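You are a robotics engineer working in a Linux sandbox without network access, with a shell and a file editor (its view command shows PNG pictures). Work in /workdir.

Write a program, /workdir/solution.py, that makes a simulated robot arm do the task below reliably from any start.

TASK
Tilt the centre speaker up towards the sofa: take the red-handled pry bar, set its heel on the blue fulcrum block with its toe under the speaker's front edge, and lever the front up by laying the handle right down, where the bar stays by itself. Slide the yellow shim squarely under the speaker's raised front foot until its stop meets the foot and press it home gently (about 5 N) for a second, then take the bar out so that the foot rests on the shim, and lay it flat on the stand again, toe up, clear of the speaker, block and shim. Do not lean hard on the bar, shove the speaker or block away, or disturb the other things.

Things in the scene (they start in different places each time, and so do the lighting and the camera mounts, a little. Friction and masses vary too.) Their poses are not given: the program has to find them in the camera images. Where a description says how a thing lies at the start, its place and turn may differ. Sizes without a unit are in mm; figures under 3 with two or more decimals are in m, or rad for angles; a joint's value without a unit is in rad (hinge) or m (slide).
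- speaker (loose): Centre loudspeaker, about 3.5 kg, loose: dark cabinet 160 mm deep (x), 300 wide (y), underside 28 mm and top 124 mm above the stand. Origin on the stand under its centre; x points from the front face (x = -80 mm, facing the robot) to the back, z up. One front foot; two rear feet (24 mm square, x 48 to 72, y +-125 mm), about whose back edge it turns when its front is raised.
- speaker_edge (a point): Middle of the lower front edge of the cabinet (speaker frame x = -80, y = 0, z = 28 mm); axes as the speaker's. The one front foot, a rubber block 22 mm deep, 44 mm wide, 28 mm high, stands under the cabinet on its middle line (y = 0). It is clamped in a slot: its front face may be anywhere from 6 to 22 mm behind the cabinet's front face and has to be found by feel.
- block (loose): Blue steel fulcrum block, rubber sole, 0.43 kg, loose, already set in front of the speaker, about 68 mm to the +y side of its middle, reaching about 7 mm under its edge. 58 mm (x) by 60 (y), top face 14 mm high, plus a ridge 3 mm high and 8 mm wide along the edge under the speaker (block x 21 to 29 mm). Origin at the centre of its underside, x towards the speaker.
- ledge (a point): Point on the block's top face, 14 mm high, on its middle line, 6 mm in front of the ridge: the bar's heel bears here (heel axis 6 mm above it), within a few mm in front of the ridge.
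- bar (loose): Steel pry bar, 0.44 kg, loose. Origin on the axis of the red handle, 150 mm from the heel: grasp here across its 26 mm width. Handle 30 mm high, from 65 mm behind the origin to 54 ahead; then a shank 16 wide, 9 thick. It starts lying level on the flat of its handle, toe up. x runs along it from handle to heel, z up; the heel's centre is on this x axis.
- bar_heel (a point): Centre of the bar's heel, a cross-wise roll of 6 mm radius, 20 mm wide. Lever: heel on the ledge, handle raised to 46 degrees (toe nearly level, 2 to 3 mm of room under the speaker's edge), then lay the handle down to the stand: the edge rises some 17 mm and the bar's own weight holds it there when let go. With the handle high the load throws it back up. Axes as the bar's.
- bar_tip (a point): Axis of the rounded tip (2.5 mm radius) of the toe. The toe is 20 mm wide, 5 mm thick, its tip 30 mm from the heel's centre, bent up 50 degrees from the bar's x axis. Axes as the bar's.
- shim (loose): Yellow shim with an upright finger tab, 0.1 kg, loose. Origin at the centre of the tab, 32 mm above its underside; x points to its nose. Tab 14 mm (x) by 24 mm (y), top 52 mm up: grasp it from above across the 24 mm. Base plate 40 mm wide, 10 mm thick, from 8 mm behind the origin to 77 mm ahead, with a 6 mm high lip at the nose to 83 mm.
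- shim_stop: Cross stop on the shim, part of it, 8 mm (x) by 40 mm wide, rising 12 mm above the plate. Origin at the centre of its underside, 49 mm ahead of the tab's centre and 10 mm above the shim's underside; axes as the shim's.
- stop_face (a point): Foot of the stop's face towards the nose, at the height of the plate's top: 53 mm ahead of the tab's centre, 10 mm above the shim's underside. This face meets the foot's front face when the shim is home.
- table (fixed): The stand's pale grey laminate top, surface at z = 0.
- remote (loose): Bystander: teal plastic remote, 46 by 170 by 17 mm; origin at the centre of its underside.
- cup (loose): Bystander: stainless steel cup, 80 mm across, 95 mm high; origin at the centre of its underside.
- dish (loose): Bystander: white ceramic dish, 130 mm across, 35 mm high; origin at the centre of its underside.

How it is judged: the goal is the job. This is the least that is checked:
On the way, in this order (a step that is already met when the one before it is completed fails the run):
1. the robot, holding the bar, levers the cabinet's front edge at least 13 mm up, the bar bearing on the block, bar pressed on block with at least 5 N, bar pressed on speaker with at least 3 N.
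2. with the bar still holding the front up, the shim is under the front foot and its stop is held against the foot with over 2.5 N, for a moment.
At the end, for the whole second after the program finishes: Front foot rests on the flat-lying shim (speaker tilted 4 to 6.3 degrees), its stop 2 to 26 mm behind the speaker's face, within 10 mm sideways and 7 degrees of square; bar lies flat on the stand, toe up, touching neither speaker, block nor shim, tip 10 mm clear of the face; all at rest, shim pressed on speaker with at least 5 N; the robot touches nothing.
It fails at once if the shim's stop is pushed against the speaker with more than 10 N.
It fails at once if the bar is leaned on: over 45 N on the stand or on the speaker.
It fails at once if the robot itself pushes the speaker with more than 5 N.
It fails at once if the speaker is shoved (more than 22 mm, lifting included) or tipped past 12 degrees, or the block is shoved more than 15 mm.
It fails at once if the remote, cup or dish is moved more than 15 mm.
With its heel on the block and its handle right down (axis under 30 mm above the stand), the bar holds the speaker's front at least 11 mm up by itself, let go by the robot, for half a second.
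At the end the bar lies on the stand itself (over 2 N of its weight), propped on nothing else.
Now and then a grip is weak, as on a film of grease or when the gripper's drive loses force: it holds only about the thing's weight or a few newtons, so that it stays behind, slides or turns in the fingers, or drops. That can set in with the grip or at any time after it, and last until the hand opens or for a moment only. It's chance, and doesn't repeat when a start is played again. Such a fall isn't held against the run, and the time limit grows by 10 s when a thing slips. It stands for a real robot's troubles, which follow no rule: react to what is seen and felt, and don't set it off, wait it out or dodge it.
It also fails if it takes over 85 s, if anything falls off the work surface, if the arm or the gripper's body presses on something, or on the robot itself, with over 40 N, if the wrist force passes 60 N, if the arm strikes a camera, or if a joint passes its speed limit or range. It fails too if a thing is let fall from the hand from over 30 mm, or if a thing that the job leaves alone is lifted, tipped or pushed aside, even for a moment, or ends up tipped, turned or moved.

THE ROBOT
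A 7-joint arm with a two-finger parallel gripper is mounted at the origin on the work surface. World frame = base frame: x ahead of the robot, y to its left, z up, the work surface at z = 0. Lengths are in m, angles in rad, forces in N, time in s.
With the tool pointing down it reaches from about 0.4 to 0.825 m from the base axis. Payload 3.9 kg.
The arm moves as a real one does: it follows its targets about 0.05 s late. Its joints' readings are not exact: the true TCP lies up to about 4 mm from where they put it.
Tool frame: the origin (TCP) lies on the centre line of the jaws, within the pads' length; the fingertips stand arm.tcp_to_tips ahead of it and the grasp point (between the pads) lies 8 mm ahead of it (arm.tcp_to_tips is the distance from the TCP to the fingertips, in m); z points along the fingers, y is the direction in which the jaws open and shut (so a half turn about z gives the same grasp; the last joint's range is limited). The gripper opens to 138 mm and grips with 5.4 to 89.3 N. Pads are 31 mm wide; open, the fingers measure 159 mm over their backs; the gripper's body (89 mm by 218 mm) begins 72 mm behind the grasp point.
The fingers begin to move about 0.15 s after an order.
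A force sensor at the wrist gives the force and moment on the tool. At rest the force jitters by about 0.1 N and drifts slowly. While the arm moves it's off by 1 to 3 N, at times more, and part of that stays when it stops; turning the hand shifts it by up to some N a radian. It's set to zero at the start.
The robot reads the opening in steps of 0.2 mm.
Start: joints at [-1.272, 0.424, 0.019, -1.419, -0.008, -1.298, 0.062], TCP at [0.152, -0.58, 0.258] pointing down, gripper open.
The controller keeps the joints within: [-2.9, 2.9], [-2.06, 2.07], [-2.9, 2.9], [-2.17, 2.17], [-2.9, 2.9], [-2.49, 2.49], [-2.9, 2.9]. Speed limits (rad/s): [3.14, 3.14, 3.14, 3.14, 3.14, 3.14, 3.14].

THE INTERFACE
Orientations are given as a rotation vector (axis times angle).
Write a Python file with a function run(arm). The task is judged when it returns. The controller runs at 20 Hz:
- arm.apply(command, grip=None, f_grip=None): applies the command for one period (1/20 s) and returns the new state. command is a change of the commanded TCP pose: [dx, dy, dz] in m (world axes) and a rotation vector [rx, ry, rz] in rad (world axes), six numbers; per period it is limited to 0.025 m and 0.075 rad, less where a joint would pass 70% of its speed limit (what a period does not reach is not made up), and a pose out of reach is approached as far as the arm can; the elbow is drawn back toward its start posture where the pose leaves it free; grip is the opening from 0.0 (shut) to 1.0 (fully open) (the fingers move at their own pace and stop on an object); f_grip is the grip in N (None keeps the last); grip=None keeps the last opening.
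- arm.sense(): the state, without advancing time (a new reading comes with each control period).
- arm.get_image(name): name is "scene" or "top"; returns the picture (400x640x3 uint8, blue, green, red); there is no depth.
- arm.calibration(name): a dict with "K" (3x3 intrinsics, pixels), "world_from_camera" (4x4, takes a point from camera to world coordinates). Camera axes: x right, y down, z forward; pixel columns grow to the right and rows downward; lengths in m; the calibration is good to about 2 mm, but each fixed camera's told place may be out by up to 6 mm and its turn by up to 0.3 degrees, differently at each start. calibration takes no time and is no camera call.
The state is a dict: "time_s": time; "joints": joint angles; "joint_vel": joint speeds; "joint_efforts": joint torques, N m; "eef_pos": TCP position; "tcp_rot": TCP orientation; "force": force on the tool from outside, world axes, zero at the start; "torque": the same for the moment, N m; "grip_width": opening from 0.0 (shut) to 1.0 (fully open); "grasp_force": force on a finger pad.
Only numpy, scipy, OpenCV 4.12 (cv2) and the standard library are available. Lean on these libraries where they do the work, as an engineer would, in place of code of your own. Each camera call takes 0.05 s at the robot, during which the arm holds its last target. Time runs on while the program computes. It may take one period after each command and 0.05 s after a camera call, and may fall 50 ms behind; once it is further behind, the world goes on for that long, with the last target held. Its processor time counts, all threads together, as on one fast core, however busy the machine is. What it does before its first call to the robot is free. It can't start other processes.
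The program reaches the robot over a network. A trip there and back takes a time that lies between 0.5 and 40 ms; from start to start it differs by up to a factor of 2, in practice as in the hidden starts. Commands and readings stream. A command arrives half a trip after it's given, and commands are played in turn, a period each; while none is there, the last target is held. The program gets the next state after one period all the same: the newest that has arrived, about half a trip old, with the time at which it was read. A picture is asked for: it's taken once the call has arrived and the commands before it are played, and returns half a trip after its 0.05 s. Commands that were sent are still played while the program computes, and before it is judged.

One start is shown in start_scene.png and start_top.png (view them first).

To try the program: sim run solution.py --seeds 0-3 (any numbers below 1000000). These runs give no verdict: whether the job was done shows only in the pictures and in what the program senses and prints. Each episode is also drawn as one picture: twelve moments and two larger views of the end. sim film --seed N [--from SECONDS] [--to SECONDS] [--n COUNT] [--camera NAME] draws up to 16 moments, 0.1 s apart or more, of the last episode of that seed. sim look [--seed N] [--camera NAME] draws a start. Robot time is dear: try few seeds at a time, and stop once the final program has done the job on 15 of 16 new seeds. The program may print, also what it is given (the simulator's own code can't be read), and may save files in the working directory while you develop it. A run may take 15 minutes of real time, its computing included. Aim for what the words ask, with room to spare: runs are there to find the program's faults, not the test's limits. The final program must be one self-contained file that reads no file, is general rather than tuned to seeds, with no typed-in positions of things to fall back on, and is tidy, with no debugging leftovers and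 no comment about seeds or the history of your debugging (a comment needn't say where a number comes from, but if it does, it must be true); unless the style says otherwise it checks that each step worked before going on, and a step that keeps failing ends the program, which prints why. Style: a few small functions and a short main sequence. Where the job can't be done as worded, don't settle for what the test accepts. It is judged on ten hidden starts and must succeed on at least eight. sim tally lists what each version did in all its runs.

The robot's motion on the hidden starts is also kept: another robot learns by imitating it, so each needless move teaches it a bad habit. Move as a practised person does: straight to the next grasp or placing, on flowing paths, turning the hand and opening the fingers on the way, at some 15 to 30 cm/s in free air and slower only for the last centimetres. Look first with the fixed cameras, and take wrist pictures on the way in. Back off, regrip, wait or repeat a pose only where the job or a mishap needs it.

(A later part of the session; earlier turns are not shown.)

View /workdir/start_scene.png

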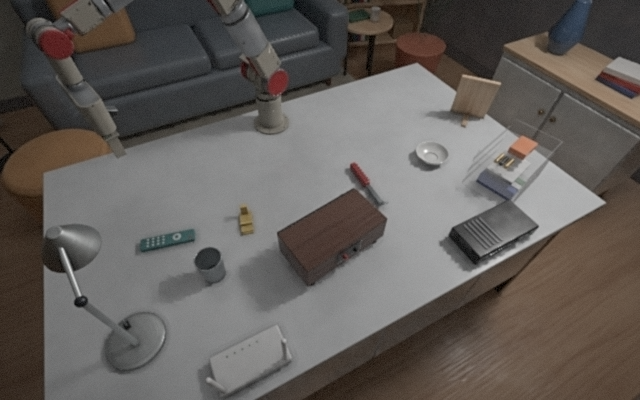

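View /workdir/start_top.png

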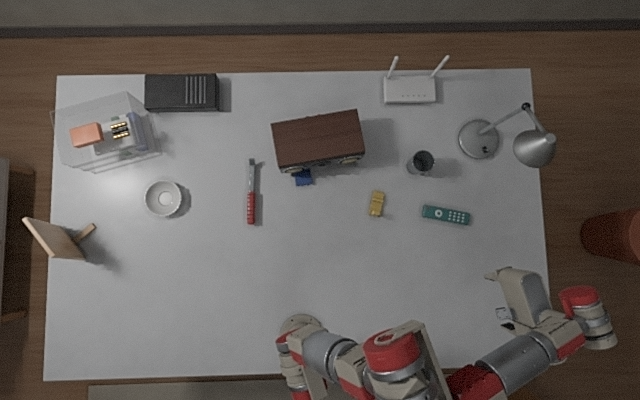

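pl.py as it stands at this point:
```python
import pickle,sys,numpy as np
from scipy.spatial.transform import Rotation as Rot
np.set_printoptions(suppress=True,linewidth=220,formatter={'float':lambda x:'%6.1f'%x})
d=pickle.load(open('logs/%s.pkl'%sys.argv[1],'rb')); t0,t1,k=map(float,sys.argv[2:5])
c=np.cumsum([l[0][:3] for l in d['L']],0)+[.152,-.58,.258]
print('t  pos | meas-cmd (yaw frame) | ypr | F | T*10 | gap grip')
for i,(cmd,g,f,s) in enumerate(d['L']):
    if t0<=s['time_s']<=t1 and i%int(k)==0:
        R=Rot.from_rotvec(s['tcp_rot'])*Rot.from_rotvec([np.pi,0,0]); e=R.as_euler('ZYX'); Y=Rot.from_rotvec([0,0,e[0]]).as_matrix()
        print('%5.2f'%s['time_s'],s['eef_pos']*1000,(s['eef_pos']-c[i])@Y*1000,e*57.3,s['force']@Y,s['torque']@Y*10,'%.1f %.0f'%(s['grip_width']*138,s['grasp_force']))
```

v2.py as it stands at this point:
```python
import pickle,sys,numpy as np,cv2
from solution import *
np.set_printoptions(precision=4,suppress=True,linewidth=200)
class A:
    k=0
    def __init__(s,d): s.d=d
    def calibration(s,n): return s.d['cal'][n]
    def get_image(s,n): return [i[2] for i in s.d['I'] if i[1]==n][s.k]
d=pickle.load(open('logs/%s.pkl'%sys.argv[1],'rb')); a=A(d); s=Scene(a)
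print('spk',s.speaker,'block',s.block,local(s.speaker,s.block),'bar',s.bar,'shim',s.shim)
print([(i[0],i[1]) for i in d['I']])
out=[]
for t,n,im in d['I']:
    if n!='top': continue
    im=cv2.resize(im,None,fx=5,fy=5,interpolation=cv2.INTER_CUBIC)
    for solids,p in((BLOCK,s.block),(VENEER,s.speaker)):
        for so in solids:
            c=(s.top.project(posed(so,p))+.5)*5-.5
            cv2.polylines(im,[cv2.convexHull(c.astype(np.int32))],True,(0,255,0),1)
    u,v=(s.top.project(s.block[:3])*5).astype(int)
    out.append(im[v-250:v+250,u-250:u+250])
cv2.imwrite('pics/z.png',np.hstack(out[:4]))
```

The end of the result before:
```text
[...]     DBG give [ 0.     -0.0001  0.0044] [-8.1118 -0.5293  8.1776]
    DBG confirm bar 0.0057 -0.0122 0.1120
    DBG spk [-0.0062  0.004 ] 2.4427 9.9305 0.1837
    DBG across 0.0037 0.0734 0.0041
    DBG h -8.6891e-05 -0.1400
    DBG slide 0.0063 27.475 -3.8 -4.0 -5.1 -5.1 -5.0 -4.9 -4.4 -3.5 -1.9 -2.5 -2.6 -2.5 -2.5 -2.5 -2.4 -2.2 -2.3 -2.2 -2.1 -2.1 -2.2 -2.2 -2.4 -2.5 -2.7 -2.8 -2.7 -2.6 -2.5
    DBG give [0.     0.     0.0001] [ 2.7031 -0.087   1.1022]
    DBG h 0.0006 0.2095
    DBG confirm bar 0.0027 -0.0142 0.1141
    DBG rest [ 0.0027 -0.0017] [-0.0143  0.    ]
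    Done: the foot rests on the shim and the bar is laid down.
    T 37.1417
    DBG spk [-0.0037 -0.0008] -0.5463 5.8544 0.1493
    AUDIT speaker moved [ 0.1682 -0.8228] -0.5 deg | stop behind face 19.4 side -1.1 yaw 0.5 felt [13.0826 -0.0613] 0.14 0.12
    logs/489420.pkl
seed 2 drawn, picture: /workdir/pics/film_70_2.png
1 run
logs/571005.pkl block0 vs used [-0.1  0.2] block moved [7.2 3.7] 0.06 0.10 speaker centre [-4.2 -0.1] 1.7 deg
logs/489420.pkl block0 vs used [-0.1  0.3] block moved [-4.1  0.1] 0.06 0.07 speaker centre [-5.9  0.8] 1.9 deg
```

```bash
cd /workdir && python3 pl.py 571005 6.4 16 2; python3 v2.py 571005
```

View /workdir/pics/z.png

```text
t  pos | meas-cmd (yaw frame) | ypr | F | T*10 | gap grip
 6.41 [ 477.0  191.2  138.1] [   1.2   -8.3   -3.7] [  -8.1   27.8   -0.1] [   0.8   -0.8   -5.7] [   0.8   -8.9   -0.6] 25.8 70
 6.51 [ 481.7  210.5  141.0] [  -2.6    0.2   -3.1] [  -7.1   29.9    0.5] [  -2.6    2.2   -3.9] [   5.1   -6.9   -2.9] 25.8 70
 6.61 [ 490.4  215.2  142.2] [  -2.8    1.4   -3.2] [  -7.7   32.1   -0.2] [   0.1    1.4   -4.5] [   1.2   -9.8   -0.9] 25.8 70
 6.71 [ 500.1  215.3  142.5] [  -2.7    1.9   -3.6] [  -7.8   34.9   -0.4] [  -0.4   -0.9   -2.6] [   1.0  -11.5   -0.4] 26.0 5
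 6.81 [ 510.1  213.8  142.2] [  -2.3    1.7   -4.1] [  -8.0   37.8   -0.6] [   0.2    0.2   -2.7] [   0.9  -12.5   -0.4] 26.0 5
 6.91 [ 519.5  211.1  141.4] [  -0.7    0.3   -4.9] [  -8.3   40.4   -0.8] [   0.3    1.8   -2.7] [   1.2  -13.7   -0.5] 25.8 70
 7.01 [ 527.3  206.0  140.4] [   2.5   -3.6   -5.9] [  -9.1   42.3   -1.4] [   2.4   -0.3   -3.8] [   0.5  -13.2    0.2] 25.8 70
 7.11 [ 531.0  203.4  142.4] [   4.2   -5.7   -3.7] [  -8.6   43.8   -0.5] [  -0.3    1.1    0.1] [   3.3   -7.5   -0.9] 25.8 70
 7.21 [ 531.9  204.1  142.9] [   4.5   -4.9   -3.2] [  -8.9   44.2   -0.8] [  -0.3   -1.2   -1.7] [  -0.1  -14.5    0.3] 25.8 70
 7.31 [ 530.6  206.8  143.6] [   2.8   -2.4   -1.8] [  -8.9   44.4   -0.9] [  -1.2   -1.0   -3.5] [   1.0  -13.2   -0.3] 25.8 70
 7.41 [ 529.9  208.8  143.3] [   1.8   -0.5   -0.6] [  -8.5   44.5   -0.6] [   0.5   -0.9   -3.1] [   0.4  -14.3   -0.2] 25.8 70
 7.51 [ 529.4  209.9  142.9] [   1.1    0.4    0.5] [  -8.2   44.6   -0.5] [   0.2   -1.2   -2.3] [  -0.9  -13.1   -0.1] 25.8 70
 7.61 [ 529.3  209.7  142.6] [   1.0    0.3    1.7] [  -8.1   44.7   -0.4] [  -0.4   -1.5    0.2] [  -1.8  -10.9   -0.0] 25.8 70
 7.71 [ 529.4  209.5  142.7] [   1.2    0.0   -0.3] [  -8.0   44.8   -0.2] [  -0.6   -1.2    0.4] [  -1.3   -9.8   -0.0] 25.8 70
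 7.81 [ 529.6  209.1  142.8] [   1.5   -0.3   -1.4] [  -7.9   44.9    0.0] [  -1.2   -0.5    0.2] [  -0.2   -8.5   -0.2] 25.8 70
 7.91 [ 529.1  209.2  142.4] [   1.0   -0.3   -2.4] [  -7.9   44.8    0.0] [  -0.0   -0.7    3.4] [  -0.0   -8.4   -0.3] 25.8 70
 8.01 [ 527.6  209.0  141.4] [  -0.5   -0.7   -0.7] [  -7.8   43.8    0.3] [  -3.4   -1.7    2.7] [  -0.7    1.8    0.8] 25.8 70
 8.11 [ 526.1  210.5  139.0] [  -2.3    0.6   -0.7] [  -7.9   42.2    0.3] [  -5.5   -1.7    1.0] [  -2.8    1.0    0.1] 25.8 70
 8.21 [ 525.8  212.6  137.0] [  -2.9    2.6   -2.2] [  -7.8   41.0   -0.2] [  -3.4   -1.9   -0.1] [  -7.3   -3.5    0.3] 25.8 70
 8.31 [ 526.2  214.0  136.5] [  -2.5    4.1   -1.2] [  -7.2   40.7    0.3] [  -3.4   -1.5    1.7] [  -1.0   -0.8    0.1] 25.8 70
 8.41 [ 526.1  214.1  136.3] [  -2.7    4.2    0.1] [  -7.3   40.7    0.4] [  -4.1   -1.6    3.5] [  -2.3    1.3   -0.0] 25.8 70
 8.51 [ 526.0  214.0  136.0] [  -2.8    4.0    1.3] [  -7.3   40.7    0.5] [  -4.8   -0.8    4.8] [  -0.8    4.2    0.0] 25.8 70
 8.61 [ 525.9  214.0  136.0] [  -3.0    4.1   -0.6] [  -7.2   40.6    0.4] [  -4.9   -1.2    3.7] [  -2.6    3.3    0.0] 25.8 70
 8.71 [ 526.3  214.0  136.0] [  -3.6    4.2    0.0] [  -7.2   40.6    0.5] [  -5.1   -0.9    3.3] [  -1.3    4.2   -0.1] 25.8 70
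 8.81 [ 526.3  213.9  136.1] [  -5.4    4.1    0.2] [  -7.2   40.6    0.5] [  -4.7   -0.6    3.2] [  -1.4    2.7   -0.2] 25.8 70
 8.91 [ 528.3  213.9  136.5] [  -6.1    4.4    0.7] [  -7.0   40.3    0.6] [  -4.2   -0.8   -2.5] [  -0.1   -4.0   -0.2] 25.8 70
 9.01 [ 535.2  211.6  136.4] [  -2.3    3.0    0.7] [  -6.8   39.6    0.6] [   0.5   -1.1   -4.3] [   0.6  -13.9   -0.4] 25.8 70
 9.11 [ 539.8  207.2  136.4] [  -1.0   -0.8    0.7] [  -7.2   39.7    0.3] [  -0.2   -1.0   -3.0] [   1.0  -11.0    0.5] 25.8 70
 9.21 [ 543.6  204.5  136.6] [  -0.7   -2.9    0.9] [  -7.7   39.9   -0.0] [  -1.9   -0.4    0.4] [   2.3   -6.1   -0.2] 25.8 70
 9.31 [ 545.7  205.4  137.2] [  -2.5   -1.8    1.5] [  -8.5   40.4   -0.3] [  -3.3   -1.0    1.9] [  -0.5   -0.6    0.5] 25.8 70
 9.41 [ 548.2  205.7  137.6] [  -3.7   -1.2    1.8] [  -8.5   40.6   -0.5] [  -5.9   -1.5    3.8] [  -2.6    3.8    0.2] 25.8 70
 9.51 [ 551.5  205.5  137.7] [  -3.6   -0.9    1.6] [  -8.3   40.7   -0.4] [  -5.0   -1.4    3.8] [  -1.6    3.8    0.1] 25.8 70
 9.61 [ 554.7  205.4  137.5] [  -2.8   -0.6    1.3] [  -8.2   40.6   -0.3] [  -4.4   -0.8    4.3] [  -1.5    3.9    0.1] 25.8 70
 9.71 [ 556.8  205.3  137.5] [  -2.3   -0.4    1.2] [  -8.2   40.6   -0.2] [  -4.9   -1.3    3.7] [  -1.7    3.7    0.2] 25.8 70
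 9.81 [ 558.1  205.2  137.4] [  -2.0   -0.3    1.3] [  -8.1   40.6   -0.2] [  -5.1   -0.9    4.0] [  -1.4    4.0    0.2] 25.8 70
 9.91 [ 559.1  205.2  137.4] [  -2.1   -0.2    1.2] [  -8.1   40.6   -0.2] [  -5.0   -1.4    3.8] [  -1.4    3.7   -0.0] 25.8 70
10.01 [ 560.2  205.2  137.3] [  -1.9    0.0    1.2] [  -8.1   40.5   -0.2] [  -5.2   -0.8    4.3] [  -1.5    3.9    0.2] 25.8 70
10.11 [ 561.2  205.2  137.4] [  -2.0    0.1    1.1] [  -8.1   40.5   -0.2] [  -5.2   -1.2    3.6] [  -1.7    3.7    0.2] 25.8 70
10.21 [ 562.1  205.1  137.3] [  -2.0    0.2    1.2] [  -8.1   40.5   -0.1] [  -5.0   -1.2    4.1] [  -1.6    4.4    0.2] 25.8 70
10.31 [ 563.0  205.1  137.4] [  -2.1    0.3    1.3] [  -8.1   40.5   -0.1] [  -4.5   -1.2    3.7] [  -1.8    4.0    0.1] 25.8 70
10.41 [ 564.0  205.1  137.4] [  -2.2    0.4    1.2] [  -8.0   40.6   -0.1] [  -5.2   -0.9    4.4] [  -1.5    4.1    0.1] 25.8 70
10.51 [ 565.2  205.1  137.3] [  -2.0    0.5    1.1] [  -8.0   40.5   -0.1] [  -5.3   -1.2    4.0] [  -1.5    3.7    0.0] 25.8 70
10.61 [ 566.2  205.0  137.3] [  -2.0    0.6    1.1] [  -8.0   40.5   -0.1] [  -5.4   -1.1    4.1] [  -1.4    3.8    0.1] 25.8 70
10.71 [ 567.3  205.0  137.3] [  -1.9    0.7    1.0] [  -8.0   40.5   -0.1] [  -5.4   -1.4    4.4] [  -1.2    3.6    0.1] 25.8 70
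10.81 [ 568.4  204.9  137.3] [  -1.8    0.8    1.0] [  -8.0   40.5   -0.0] [  -4.9   -1.4    4.4] [  -1.3    3.7    0.1] 25.8 70
10.91 [ 569.4  204.8  137.2] [  -1.8    0.8    1.0] [  -7.9   40.5   -0.0] [  -5.2   -1.3    4.0] [  -1.2    3.5    0.0] 25.8 70
11.01 [ 570.3  204.8  137.2] [  -1.9    1.0    1.0] [  -7.9   40.5    0.0] [  -4.8   -1.3    4.4] [  -1.3    3.9    0.1] 25.8 70
11.11 [ 571.3  204.7  137.3] [  -1.9    1.0    1.0] [  -7.9   40.5    0.0] [  -4.8   -1.2    3.8] [  -1.4    3.6    0.1] 25.8 70
11.21 [ 572.3  204.6  137.2] [  -1.9    1.1    1.1] [  -7.9   40.5    0.0] [  -4.9   -1.6    4.1] [  -1.3    4.4   -0.0] 25.8 70
11.31 [ 573.0  204.6  137.3] [  -2.1    1.1    1.1] [  -7.8   40.5    0.0] [  -5.6   -1.1    4.0] [  -1.2    4.0    0.0] 25.8 70
11.41 [ 574.2  204.5  137.2] [  -2.0    1.2    1.1] [  -7.8   40.5    0.1] [  -5.3   -1.0    4.2] [  -1.1    3.8   -0.0] 25.8 70
11.51 [ 575.1  204.5  137.2] [  -2.1    1.3    1.0] [  -7.8   40.5    0.1] [  -5.1   -1.5    4.4] [  -1.2    3.6    0.1] 25.8 70
11.61 [ 575.9  204.4  137.4] [  -2.2    1.4    1.0] [  -7.8   40.5    0.1] [  -5.5   -0.8    4.4] [  -1.1    4.4    0.2] 25.8 70
11.71 [ 576.3  204.4  137.6] [  -2.9    1.4    1.4] [  -7.8   40.7    0.0] [  -5.4   -0.6    3.7] [  -1.6    4.5    0.2] 25.8 70
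11.81 [ 576.6  204.2  137.9] [  -3.6    1.3    1.8] [  -7.7   40.8    0.0] [  -5.5   -0.7    3.7] [  -1.3    4.5    0.2] 25.8 70
11.91 [ 576.9  204.2  138.1] [  -4.3    1.2    2.1] [  -7.7   40.9   -0.0] [  -5.6   -0.5    3.2] [  -1.5    4.7    0.3] 25.8 70
12.01 [ 577.1  204.2  138.1] [   1.6   -0.2    2.9] [  -7.7   41.0   -0.0] [  -5.3   -1.2    6.8] [  -2.1    9.2   -0.0] 25.8 70
12.11 [ 575.2  204.9  136.6] [   0.8    0.2    2.4] [  -7.8   40.6   -0.1] [  -4.0   -1.8   12.7] [  -4.2    5.3    0.4] 25.8 70
12.21 [ 573.3  205.2  135.1] [   1.3    0.3    2.3] [  -8.0   39.8   -0.1] [  -5.3   -1.9   14.0] [  -3.3    8.4    0.2] 25.8 70
12.31 [ 569.8  205.6  132.6] [   2.1    0.3    3.0] [  -8.0   38.1    0.1] [  -5.0   -1.3   13.9] [  -2.7    9.5    0.4] 25.8 70
12.41 [ 565.2  206.6  128.7] [   1.6    0.6    3.5] [  -8.1   35.8   -0.0] [  -6.9   -2.0   10.8] [  -4.5    8.3    0.6] 25.8 70
12.51 [ 560.3  207.8  124.3] [   1.0    1.1    3.7] [  -8.2   33.4   -0.2] [  -6.6   -1.9   13.1] [  -6.5    8.8   -0.3] 25.8 70
12.61 [ 556.1  208.3  120.1] [   0.8    1.0    3.9] [  -8.2   31.0   -0.2] [  -6.0   -1.8   13.9] [  -5.6   11.8   -0.3] 25.8 70
12.71 [ 551.7  209.0  115.6] [   0.2    1.2    3.8] [  -8.2   28.6   -0.2] [  -6.8   -1.9   11.9] [  -5.8   12.4   -0.5] 25.8 70
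12.81 [ 547.5  209.8  110.8] [  -0.4    1.3    3.9] [  -8.2   26.3   -0.2] [  -8.1   -2.5   14.3] [  -6.3   13.4   -0.8] 25.8 70
12.91 [ 543.6  210.3  106.1] [  -0.9    1.4    3.8] [  -8.2   23.9   -0.2] [  -7.5   -2.1   14.3] [  -7.0   14.2   -1.1] 25.8 70
13.01 [ 539.8  210.7  101.0] [  -1.6    1.3    3.8] [  -8.1   21.6   -0.2] [  -8.3   -3.2   13.7] [  -7.5   15.3   -1.4] 25.8 70
13.11 [ 536.2  211.5   95.7] [  -2.2    1.6    3.7] [  -8.2   19.2   -0.2] [  -9.7   -2.9   14.3] [  -8.6   15.6   -2.1] 25.8 70
13.21 [ 532.9  212.0   90.4] [  -2.9    1.8    3.5] [  -8.2   16.9   -0.3] [ -10.3   -4.7   14.2] [  -9.2   16.4   -2.7] 25.8 70
13.31 [ 529.8  212.6   84.9] [  -3.6    2.2    3.2] [  -8.2   14.5   -0.3] [ -10.4   -4.0   13.0] [ -10.0   16.7   -3.4] 25.8 70
13.41 [ 526.8  213.1   79.2] [  -4.4    2.3    3.1] [  -8.2   12.2   -0.3] [ -12.5   -3.8   15.1] [ -11.0   17.1   -4.1] 25.8 70
13.51 [ 524.1  213.7   73.5] [  -5.1    2.7    2.7] [  -8.3    9.8   -0.3] [ -12.4   -5.9   14.8] [ -11.0   17.7   -4.7] 25.8 70
13.61 [ 521.7  213.9   67.7] [  -5.7    3.0    2.2] [  -8.2    7.4   -0.3] [ -12.8   -4.3   14.6] [  -9.9   18.3   -5.0] 25.8 70
13.71 [ 519.5  214.4   61.6] [  -6.2    3.3    1.9] [  -8.2    5.1   -0.2] [ -15.5   -5.5   14.9] [  -9.1   19.0   -4.8] 25.8 70
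13.81 [ 517.3  214.7   55.1] [  -6.9    3.5    1.2] [  -8.2    2.7   -0.2] [ -14.5   -4.3   13.5] [  -8.1   18.9   -4.6] 25.8 70
13.91 [ 515.5  215.0   48.3] [  -7.6    3.6   -0.1] [  -8.2    0.3   -0.3] [ -15.3   -4.2   12.2] [  -7.2   18.8   -4.8] 25.8 70
14.01 [ 514.2  215.2   42.5] [  -8.1    3.6   -0.9] [  -8.1   -1.8   -0.3] [ -14.4   -3.7   11.2] [  -7.2   18.4   -4.9] 25.8 70
14.11 [ 513.3  215.3   37.4] [  -8.7    3.6   -2.3] [  -8.1   -3.4   -0.3] [ -14.4   -3.3   10.5] [  -6.7   19.0   -4.9] 25.8 70
14.21 [ 513.3  215.3   34.2] [  -8.2    3.6   -2.8] [  -8.1   -4.6   -0.3] [ -12.9   -3.4    8.5] [  -6.2   17.7   -5.0] 25.8 70
14.31 [ 513.5  215.3   32.0] [  -8.0    3.7   -2.9] [  -8.2   -5.6   -0.3] [ -13.7   -3.7    7.0] [  -5.6   18.4   -4.8] 25.8 70
14.41 [ 513.7  215.4   30.4] [  -7.8    3.9   -2.6] [  -8.1   -6.4   -0.2] [ -11.8   -3.4    4.7] [  -4.8   19.2   -4.6] 25.8 70
14.51 [ 513.7  215.3   29.9] [  -7.8    3.8   -1.7] [  -8.2   -7.0   -0.2] [ -13.8   -3.1   13.1] [  -4.9   28.0   -4.3] 25.8 70
14.61 [ 513.6  215.3   29.8] [  -7.6    3.8   -1.7] [  -8.2   -7.5   -0.2] [ -14.5   -3.4   21.1] [  -5.0   35.7   -4.0] 25.8 70
14.71 [ 513.6  215.3   29.8] [  -7.3    3.8   -2.7] [  -8.2   -8.0   -0.3] [ -13.1   -2.7   19.8] [  -4.0   36.7   -4.3] 25.8 70
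14.81 [ 513.7  215.4   29.8] [  -7.4    3.8   -2.3] [  -8.2   -8.5   -0.3] [ -13.9   -3.2   22.2] [  -3.9   36.8   -4.4] 25.8 70
14.91 [ 513.8  215.3   29.7] [  -7.0    3.8   -2.9] [  -8.2   -9.0   -0.3] [ -14.0   -3.1   21.2] [  -4.0   35.6   -4.5] 25.8 70
15.01 [ 513.9  215.3   29.7] [  -6.9    3.8   -1.8] [  -8.2   -9.5   -0.3] [ -13.4   -3.2   20.9] [  -4.0   36.4   -4.2] 25.8 70
15.11 [ 513.9  215.3   29.7] [  -2.9    3.8   -1.9] [  -8.2  -10.2   -0.1] [  -4.5   -4.0   12.9] [  -6.3   18.5   -5.2] 25.8 70
15.21 [ 515.9  216.4   29.3] [  -1.0    5.2   -2.3] [  -7.3  -10.5   -0.1] [  -0.3   -1.0   -0.7] [  -0.8    3.5    1.1] 30.3 0
15.31 [ 518.0  216.6   30.3] [   1.0    5.7   -1.4] [  -7.7  -10.9    0.2] [   0.9   -0.4    1.0] [   0.4    2.1   -0.1] 46.6 0
15.41 [ 516.6  213.8   29.7] [   0.3    2.7   -3.4] [  -7.8  -10.9   -0.0] [  -0.2    0.1   -0.5] [  -0.1    2.5   -0.1] 49.7 0
15.51 [ 516.7  211.7   32.7] [   1.7    0.7   -6.0] [  -7.9  -11.0   -0.0] [  -0.2    0.4   -1.4] [   0.3    2.5   -0.1] 54.9 0
15.61 [ 515.2  208.8   41.9] [   3.2   -2.4   -9.1] [  -8.1  -11.0   -0.1] [   0.9    0.2   -0.5] [   0.3    2.3   -0.1] 55.9 0
15.71 [ 510.7  205.9   57.2] [   4.1   -6.6  -12.0] [  -8.3  -11.0   -0.2] [   1.1   -2.7   -1.5] [  -0.4    1.9   -0.3] 55.9 0
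15.81 [ 502.2  208.7   76.3] [   4.4   -7.5  -12.9] [  -7.9  -10.8   -0.2] [  -0.0   -1.0   -1.3] [   0.2    2.2   -0.3] 56.1 0
15.91 [ 492.9  214.4   96.2] [   8.8   -8.9   -9.1] [  -7.0  -10.8   -0.1] [   0.1   -0.5    0.5] [  -0.1    2.2   -0.2] 56.1 0
spk [ 0.806   0.1076  0.     -0.1362  0.    ] block [ 0.6426  0.1939  0.     -0.1362  0.    ] [-0.1736  0.0634] bar [ 0.6887 -0.1444  0.015   0.4316  0.    ] shim [0.34   0.3371 0.032  0.2488 0.    ]
[(0.0583, 'top'), (0.1167, 'scene'), (17.475, 'top'), (17.5333, 'scene'), (36.0083, 'scene'), (38.9667, 'top'), (39.0333, 'scene')]
```

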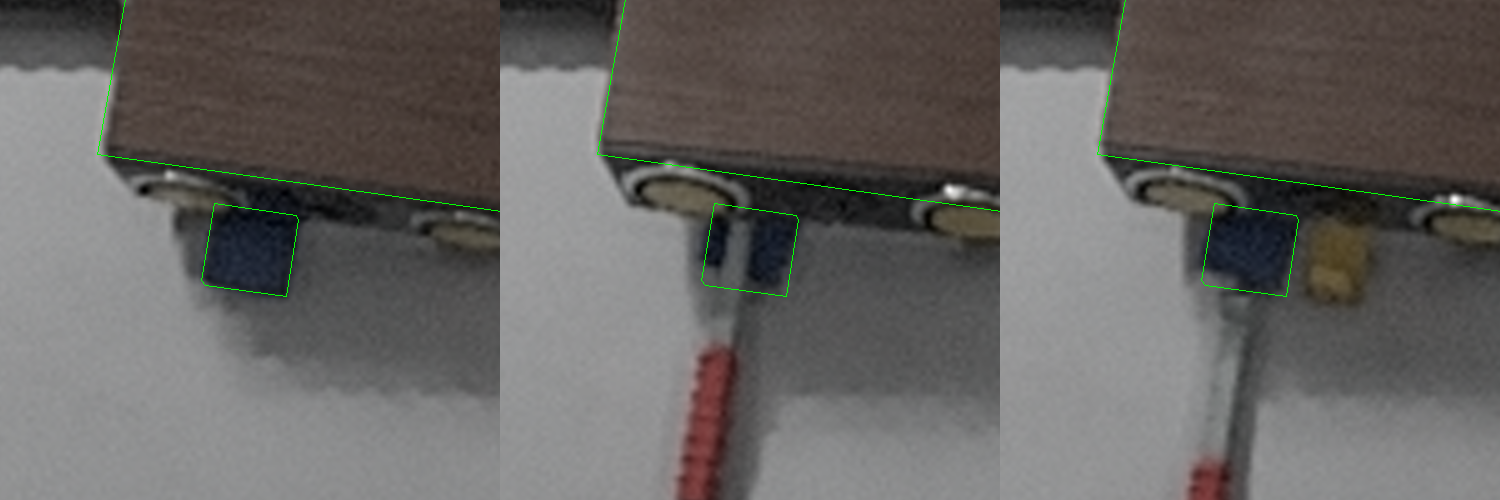

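```bash
cd /workdir && python3 pl.py 571005 21.2 26.6 2; python3 pl.py 489420 24.4 29.2 2
```

```text
t  pos | meas-cmd (yaw frame) | ypr | F | T*10 | gap grip
21.25 [ 551.4  131.1   53.1] [   1.5    0.2    0.6] [  -5.3   -8.0    0.1] [   0.0   -1.0   -0.6] [   0.4    2.4   -0.0] 23.7 50
21.35 [ 551.5  131.1   52.3] [   1.5    0.2    1.0] [  -5.2   -8.1    0.1] [  -0.7   -0.1    4.0] [   0.4    3.2   -0.1] 23.7 50
21.45 [ 551.5  131.1   52.3] [   1.4    0.2   -1.7] [  -5.2   -8.1    0.0] [  -1.2   -0.3    6.4] [  -0.2    3.4   -0.3] 23.7 50
21.55 [ 551.5  131.1   52.3] [   0.4    0.2   -1.7] [  -5.2   -8.0   -0.0] [   0.0   -0.3    5.8] [   0.6    0.9   -0.2] 23.7 50
21.65 [ 551.5  131.1   52.3] [  -1.4    0.2   -1.8] [  -5.2   -8.0   -0.0] [   0.6   -0.1    6.7] [   1.1   -0.5   -0.1] 23.7 50
21.75 [ 551.6  131.1   52.3] [  -3.9    0.3   -1.7] [  -5.2   -7.9   -0.0] [  -1.6   -0.8    8.3] [   0.4    2.7   -0.2] 23.7 50
21.85 [ 553.7  131.8   52.3] [  -5.3    1.1   -1.8] [  -5.2   -7.8   -0.0] [  -1.1   -0.7    7.6] [  -0.0    2.3   -0.3] 23.7 50
21.95 [ 557.0  132.5   52.3] [  -5.9    2.1   -1.8] [  -5.1   -7.8   -0.0] [  -0.6   -0.2    8.4] [   0.1    2.6   -0.4] 23.7 50
22.05 [ 560.6  133.1   52.3] [  -6.2    3.0   -1.8] [  -5.0   -7.8   -0.0] [  -0.9   -0.5    7.2] [   0.0    2.6   -0.2] 23.7 50
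22.15 [ 564.3  133.0   52.2] [  -6.3    3.3   -1.8] [  -5.0   -7.8   -0.0] [  -1.6   -0.4    7.7] [   0.7    3.0   -0.1] 23.7 50
22.25 [ 568.1  132.7   52.3] [  -6.2    3.3   -1.8] [  -5.0   -7.8   -0.0] [  -1.5   -0.4    7.5] [   0.5    2.8    0.0] 23.7 50
22.35 [ 571.9  132.4   52.2] [  -6.2    3.4   -1.8] [  -5.0   -7.8   -0.0] [  -2.0   -0.8    8.1] [   0.6    2.8   -0.0] 23.7 50
22.45 [ 575.7  132.1   52.3] [  -6.2    3.4   -1.8] [  -5.0   -7.8   -0.0] [  -1.4   -0.6    7.8] [   0.7    3.0   -0.1] 23.7 50
22.55 [ 579.5  131.8   52.2] [  -6.3    3.5   -1.8] [  -5.0   -7.8   -0.0] [  -1.4   -1.0    6.9] [   0.7    2.9   -0.2] 23.7 50
22.65 [ 583.3  131.5   52.3] [  -6.1    3.5   -1.8] [  -5.0   -7.8   -0.0] [  -1.3   -0.0    6.7] [   0.7    2.9   -0.2] 23.7 50
22.75 [ 586.8  131.2   52.2] [  -5.6    3.5   -1.8] [  -5.0   -7.8   -0.0] [  -1.6   -0.8    6.9] [   0.9    2.6    0.0] 23.7 50
22.85 [ 589.4  131.0   52.2] [  -5.2    3.5   -1.8] [  -5.0   -7.8   -0.0] [  -0.9   -0.4    7.4] [   0.6    2.6    0.0] 23.7 50
22.95 [ 591.2  130.8   52.2] [  -5.0    3.6   -1.9] [  -5.0   -7.8   -0.0] [  -1.3   -0.3    7.2] [   0.8    2.7   -0.1] 23.7 50
23.05 [ 592.5  130.8   52.2] [  -4.8    3.6   -1.8] [  -5.0   -7.8   -0.0] [  -1.7   -0.5    7.5] [   0.8    2.7   -0.0] 23.7 50
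23.15 [ 593.5  130.7   52.2] [  -4.8    3.6   -1.9] [  -5.0   -7.8   -0.0] [  -2.0   -0.6    7.4] [   0.8    2.7   -0.1] 23.7 50
23.25 [ 594.5  130.6   52.2] [  -4.8    3.6   -1.9] [  -5.0   -7.8   -0.0] [  -1.6   -0.2    7.3] [   0.8    2.8   -0.1] 23.7 50
23.35 [ 595.5  130.5   52.2] [  -4.8    3.6   -1.8] [  -5.0   -7.8   -0.0] [  -1.5   -0.7    7.7] [   0.8    2.8   -0.1] 23.7 50
23.45 [ 596.5  130.5   52.2] [  -4.8    3.7   -1.8] [  -5.0   -7.8   -0.0] [  -1.5   -0.2    7.3] [   0.9    2.8   -0.1] 23.7 50
23.55 [ 597.5  130.4   52.2] [  -4.8    3.7   -1.9] [  -5.0   -7.8   -0.0] [  -1.3   -0.2    6.9] [   0.8    2.9   -0.1] 23.7 50
23.65 [ 598.5  130.3   52.2] [  -4.8    3.7   -1.9] [  -5.0   -7.8   -0.0] [  -1.3   -0.5    6.4] [   0.6    2.9   -0.1] 23.7 50
23.75 [ 599.5  130.2   52.2] [  -4.8    3.7   -1.9] [  -5.0   -7.8   -0.0] [  -1.5   -0.5    7.1] [   0.7    3.0   -0.2] 23.7 50
23.85 [ 600.4  130.2   52.1] [  -4.8    3.7   -1.9] [  -4.9   -7.8   -0.0] [  -1.1   -0.4    6.7] [   0.6    3.0   -0.2] 23.7 50
23.95 [ 601.5  130.1   52.2] [  -4.8    3.8   -1.9] [  -4.9   -7.8   -0.0] [  -1.4   -0.3    6.9] [   0.7    2.9   -0.2] 23.7 50
24.05 [ 602.5  130.0   52.2] [  -4.8    3.8   -1.9] [  -4.9   -7.8   -0.0] [  -1.1   -0.1    7.0] [   0.7    2.9   -0.1] 23.7 50
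24.15 [ 603.5  130.0   52.2] [  -4.8    3.8   -1.9] [  -4.9   -7.8   -0.0] [  -1.7   -0.2    7.0] [   0.6    3.0   -0.2] 23.7 50
24.25 [ 604.5  129.9   52.2] [  -4.8    3.8   -1.9] [  -4.9   -7.8   -0.0] [  -1.7   -0.2    6.9] [   0.7    2.8   -0.1] 23.7 50
24.35 [ 605.1  129.8   52.2] [  -5.2    3.8   -1.9] [  -4.9   -7.7   -0.0] [  -2.9   -0.6    8.9] [   0.8    5.0    0.1] 23.7 50
24.45 [ 605.2  129.8   52.2] [  -6.0    3.8   -1.9] [  -4.9   -7.6   -0.1] [  -4.8   -0.5   11.0] [   0.9    8.4    0.0] 23.7 50
24.55 [ 605.3  129.7   52.1] [  -6.9    3.8   -1.9] [  -4.8   -7.5   -0.1] [  -7.1   -0.5   13.1] [   0.8   11.6    0.1] 23.7 50
24.65 [ 605.4  129.7   52.1] [   1.0    3.7   -1.9] [  -4.7   -7.5   -0.1] [  -7.5   -0.8   16.1] [   1.7   13.6    0.1] 23.7 50
24.75 [ 604.8  129.8   52.1] [  -2.0    3.8   -1.9] [  -4.8   -7.9   -0.0] [  -2.0   -1.5   15.0] [  -2.3    2.6   -0.7] 23.7 50
24.85 [ 604.8  129.8   52.1] [  -0.6    3.8   -1.9] [  -4.8   -7.9   -0.0] [  -1.6   -1.1   12.6] [  -1.1    1.3   -0.5] 23.7 50
24.95 [ 604.8  129.8   52.1] [  -0.9    3.8   -1.9] [  -4.8   -7.9   -0.0] [  -1.3   -0.8   12.0] [   0.2    1.3   -0.2] 23.7 50
25.05 [ 604.8  129.8   52.1] [  -0.9    3.7   -1.9] [  -4.8   -7.9   -0.1] [  -1.4   -0.6   12.3] [   0.4    1.8   -0.3] 23.7 50
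25.15 [ 604.8  129.9   52.1] [  -0.9    3.8   -1.9] [  -4.8   -7.9   -0.1] [  -1.8   -0.9   12.1] [   0.6    2.0   -0.3] 23.7 50
25.25 [ 604.8  129.9   52.1] [  -0.9    3.8   -1.9] [  -4.8   -7.9   -0.1] [  -1.7   -0.7   12.2] [   0.7    2.0   -0.2] 23.7 50
25.35 [ 604.8  129.9   52.2] [  -0.8    3.8   -1.9] [  -4.8   -7.9   -0.1] [  -1.5   -0.9   11.7] [   0.7    2.0   -0.2] 23.7 50
25.45 [ 604.8  129.8   52.1] [  -0.9    3.8   -2.0] [  -4.8   -7.9   -0.1] [  -1.6   -0.8   11.9] [   0.9    2.1   -0.2] 23.7 50
25.55 [ 604.8  129.9   52.1] [  -0.9    3.9   -1.9] [  -4.8   -7.9   -0.1] [  -1.9   -1.2   12.1] [  -0.2    2.1   -0.3] 23.7 50
25.65 [ 604.8  129.9   52.1] [  -0.8    3.8   -1.9] [  -4.8   -7.9   -0.1] [  -2.1   -1.3   12.7] [  -0.3    2.6   -0.3] 23.7 50
25.75 [ 604.8  129.9   52.1] [  -0.7    3.8   -1.9] [  -4.8   -7.9   -0.1] [  -2.2   -1.4   12.9] [  -0.3    2.9   -0.4] 23.7 50
25.85 [ 604.8  129.9   52.1] [  -0.7    3.8   -2.0] [  -4.8   -7.9   -0.1] [  -2.6   -1.4   13.5] [  -0.4    3.3   -0.3] 23.7 50
25.95 [ 604.8  129.9   52.1] [  -0.6    3.8   -1.9] [  -4.8   -7.9   -0.1] [  -2.7   -1.5   13.6] [  -0.5    3.6   -0.3] 23.7 50
26.05 [ 604.8  129.9   52.1] [  -0.6    3.9   -1.9] [  -4.8   -7.9   -0.1] [  -3.1   -1.4   13.9] [  -0.6    3.8   -0.3] 23.7 50
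26.15 [ 604.8  129.9   52.1] [  -0.5    3.8   -2.0] [  -4.8   -7.9   -0.1] [  -3.1   -1.4   14.2] [  -0.7    4.1   -0.3] 23.7 50
26.25 [ 605.0  130.0   52.1] [  -0.3    4.0   -2.0] [  -4.9   -7.9   -0.1] [  -2.8   -1.3   14.3] [  -0.6    3.5   -0.4] 23.7 50
26.35 [ 605.0  130.0   52.1] [  -0.7    3.9   -2.0] [  -4.9   -7.9   -0.1] [  -2.6   -1.3   13.8] [  -0.1    3.2   -0.2] 23.7 50
26.45 [ 605.0  130.0   52.1] [  -0.5    3.9   -2.0] [  -4.9   -7.9   -0.1] [  -3.0   -1.4   14.3] [  -0.2    3.7   -0.3] 23.7 50
26.55 [ 605.0  130.0   52.1] [  -0.5    3.9   -1.9] [  -4.9   -7.9   -0.1] [  -3.2   -1.6   14.9] [  -0.3    4.2   -0.3] 23.7 50
t  pos | meas-cmd (yaw frame) | ypr | F | T*10 | gap grip
24.48 [ 481.7  -80.3   54.3] [   2.7   -0.5    1.1] [  -7.0   -8.2    0.0] [  -0.1    0.4   -0.1] [   0.2    2.5   -0.0] 23.7 50
24.57 [ 481.4  -80.1   53.4] [   2.3   -0.4    1.2] [  -7.0   -8.2    0.0] [  -1.7    0.8    7.7] [   0.1    3.4   -0.0] 23.7 50
24.68 [ 481.5  -80.2   53.4] [   2.3   -0.4   -1.7] [  -7.0   -8.2   -0.0] [  -1.4    0.5    8.2] [  -0.2    2.3   -0.0] 23.7 50
24.77 [ 481.5  -80.2   53.4] [   1.2   -0.4   -1.7] [  -7.0   -8.2   -0.0] [   0.6    0.6    6.4] [  -0.8   -1.5   -0.2] 23.7 50
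24.88 [ 481.5  -80.2   53.4] [  -0.6   -0.5   -1.7] [  -7.0   -8.2   -0.0] [   0.6    0.7    6.7] [  -0.0   -1.4   -0.0] 23.7 50
24.98 [ 481.5  -80.2   53.4] [  -3.2   -0.4   -1.7] [  -7.0   -8.0    0.0] [  -0.2    0.3    4.7] [  -1.6    0.2   -0.2] 23.7 50
25.07 [ 483.5  -80.2   53.4] [  -4.6   -0.2   -1.7] [  -7.0   -7.9    0.0] [  -1.7    0.3    5.0] [  -1.0    2.2   -0.2] 23.7 50
25.18 [ 487.3  -80.3   53.4] [  -4.6    0.2   -1.7] [  -7.0   -7.9    0.1] [  -1.3    1.1    4.8] [  -1.0    2.2   -0.2] 23.7 50
25.27 [ 491.1  -80.6   53.4] [  -4.6    0.3   -1.7] [  -7.0   -7.9    0.1] [  -1.6    0.3    4.8] [  -1.1    2.1   -0.2] 23.7 50
25.38 [ 495.0  -81.0   53.4] [  -4.5    0.4   -1.7] [  -7.0   -7.9    0.1] [  -2.2    0.8    5.2] [  -1.0    2.1   -0.3] 23.7 50
25.48 [ 498.7  -81.4   53.3] [  -4.6    0.4   -1.8] [  -7.0   -7.9    0.1] [  -2.7    0.4    5.6] [  -1.1    2.1   -0.3] 23.7 50
25.57 [ 502.5  -81.9   53.3] [  -4.6    0.4   -1.8] [  -7.0   -7.9    0.1] [  -1.6    0.3    5.7] [  -1.1    2.2   -0.2] 23.7 50
25.68 [ 506.3  -82.3   53.3] [  -4.5    0.4   -1.8] [  -7.0   -7.9    0.1] [  -1.4    0.6    5.5] [  -1.1    2.2   -0.2] 23.7 50
25.77 [ 510.1  -82.8   53.3] [  -4.5    0.4   -1.8] [  -7.0   -7.9    0.1] [  -1.7    0.4    5.6] [  -1.1    2.2   -0.2] 23.7 50
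25.88 [ 513.8  -83.2   53.3] [  -4.3    0.4   -1.8] [  -7.0   -7.9    0.1] [  -1.2    0.5    5.0] [  -1.1    2.0   -0.2] 23.7 50
25.98 [ 516.9  -83.6   53.3] [  -3.7    0.5   -1.8] [  -7.0   -7.9    0.1] [  -1.1    0.1    5.0] [  -1.1    2.1   -0.2] 23.7 50
26.07 [ 519.1  -83.8   53.3] [  -3.4    0.5   -1.8] [  -7.0   -7.9    0.1] [  -1.7    0.4    5.7] [  -1.0    2.1   -0.2] 23.7 50
26.18 [ 520.6  -84.0   53.3] [  -3.2    0.5   -1.8] [  -7.0   -7.9    0.1] [  -1.7    0.3    5.0] [  -1.1    2.1   -0.2] 23.7 50
26.27 [ 521.8  -84.2   53.3] [  -3.1    0.4   -1.8] [  -7.0   -7.9    0.1] [  -2.1    0.4    5.1] [  -1.0    2.0   -0.2] 23.7 50
26.38 [ 522.8  -84.3   53.3] [  -3.1    0.5   -1.8] [  -7.0   -7.9    0.1] [  -1.8    0.6    5.1] [  -1.0    2.1   -0.3] 23.7 50
26.48 [ 523.8  -84.4   53.3] [  -3.1    0.5   -1.8] [  -7.0   -7.9    0.1] [  -1.3    0.5    5.0] [  -1.0    2.0   -0.2] 23.7 50
26.57 [ 524.7  -84.5   53.3] [  -3.1    0.5   -1.8] [  -7.0   -7.9    0.1] [  -1.4    0.2    4.7] [  -1.0    2.1   -0.3] 23.7 50
26.68 [ 525.7  -84.7   53.3] [  -3.1    0.5   -1.8] [  -7.0   -7.9    0.1] [  -1.6    0.4    5.1] [  -1.0    2.1   -0.2] 23.7 50
26.77 [ 526.7  -84.8   53.3] [  -3.1    0.5   -1.8] [  -7.0   -7.9    0.1] [  -1.5    0.4    5.5] [  -1.0    2.0   -0.2] 23.7 50
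26.88 [ 527.7  -84.9   53.3] [  -3.1    0.5   -1.8] [  -7.0   -7.9    0.1] [  -1.9    0.3    5.2] [  -1.0    2.1   -0.3] 23.7 50
26.98 [ 528.7  -85.0   53.2] [  -3.1    0.5   -1.9] [  -7.0   -7.9    0.1] [  -2.1    0.2    5.0] [  -1.1    2.1   -0.2] 23.7 50
27.07 [ 529.7  -85.2   53.3] [  -3.1    0.4   -1.8] [  -7.0   -7.9    0.1] [  -1.7    0.8    5.1] [  -1.0    2.1   -0.2] 23.7 50
27.18 [ 530.7  -85.2   53.2] [  -3.1    0.5   -1.9] [  -7.0   -7.9    0.1] [  -1.5    0.6    5.1] [  -1.1    2.1   -0.3] 23.7 50
27.27 [ 531.1  -85.3   53.2] [  -3.7    0.5   -1.9] [  -7.0   -7.8    0.1] [  -3.4    0.9    7.5] [  -0.9    4.9    0.1] 23.7 50
27.38 [ 531.2  -85.4   53.3] [  -4.6    0.4   -1.8] [  -7.0   -7.7    0.1] [  -5.9    1.0   10.0] [  -0.5    8.0    0.3] 23.7 50
27.48 [ 531.3  -85.4   53.2] [  -5.5    0.4   -1.9] [  -7.0   -7.6    0.1] [  -7.4    1.0   12.4] [  -0.3   11.2    0.5] 23.7 50
27.57 [ 531.2  -85.4   53.2] [   0.5    0.4   -1.9] [  -6.9   -7.8    0.1] [  -1.8   -0.0    6.0] [  -0.8    0.9    0.6] 23.7 50
27.68 [ 531.1  -85.4   53.2] [  -0.2    0.4   -1.9] [  -6.9   -7.8    0.1] [  -4.4    0.4   13.1] [  -1.4    6.2    0.3] 23.7 50
27.77 [ 531.1  -85.4   53.2] [  -0.3    0.4   -1.9] [  -6.9   -7.8    0.1] [  -4.0    0.8   11.3] [  -0.9    4.8    0.3] 23.7 50
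27.88 [ 531.1  -85.4   53.2] [  -0.5    0.4   -1.9] [  -6.9   -7.8    0.1] [  -4.0    0.7   11.6] [  -0.7    5.0    0.4] 23.7 50
27.98 [ 531.2  -85.4   53.2] [  -0.4    0.4   -1.9] [  -6.9   -7.8    0.1] [  -4.1    0.8   12.0] [  -0.8    5.3    0.3] 23.7 50
28.07 [ 531.2  -85.4   53.2] [  -0.4    0.4   -1.9] [  -6.9   -7.8    0.1] [  -4.1    1.1   11.9] [  -0.4    5.3    0.4] 23.7 50
28.18 [ 531.1  -85.4   53.2] [  -0.4    0.4   -1.9] [  -6.9   -7.8    0.1] [  -3.9    1.0   11.5] [  -0.2    5.2    0.4] 23.7 50
28.27 [ 531.2  -85.4   53.2] [  -0.4    0.4   -1.9] [  -6.9   -7.8    0.1] [  -4.2    0.9   11.6] [  -0.3    5.3    0.4] 23.7 50
28.38 [ 531.2  -85.3   53.2] [  -0.4    0.4   -1.9] [  -6.9   -7.8    0.0] [  -4.0    1.3   11.6] [  -0.1    5.3    0.4] 23.7 50
28.48 [ 531.2  -85.3   53.2] [  -0.4    0.4   -1.9] [  -6.9   -7.8    0.0] [  -4.0    0.6   11.8] [  -1.3    5.4    0.2] 23.7 50
28.57 [ 531.2  -85.4   53.2] [  -0.3    0.4   -1.9] [  -6.9   -7.8    0.0] [  -4.6    0.5   12.6] [  -1.0    5.9    0.1] 23.7 50
28.68 [ 531.2  -85.4   53.2] [  -0.2    0.4   -1.9] [  -6.9   -7.8    0.0] [  -4.6    0.6   13.0] [  -0.8    6.1    0.2] 23.7 50
28.77 [ 531.2  -85.4   53.2] [  -0.2    0.4   -1.9] [  -6.9   -7.8    0.0] [  -4.9    0.7   12.9] [  -0.8    6.4    0.2] 23.7 50
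28.88 [ 531.1  -85.4   53.2] [  -0.2    0.4   -1.9] [  -6.9   -7.7    0.0] [  -4.8    0.8   13.1] [  -0.7    6.5    0.3] 23.7 50
28.98 [ 531.2  -85.4   53.2] [  -0.1    0.4   -1.9] [  -6.9   -7.7    0.0] [  -4.8    0.7   13.4] [  -0.7    6.6    0.2] 23.7 50
29.07 [ 531.1  -85.4   53.2] [  -0.1    0.4   -1.9] [  -6.9   -7.7    0.0] [  -5.1    0.7   13.8] [  -0.7    6.8    0.2] 23.7 50
29.18 [ 531.2  -85.4   53.2] [  -0.0    0.4   -1.9] [  -6.9   -7.7    0.0] [  -5.3    0.8   13.9] [  -0.6    6.9    0.2] 23.7 50
```

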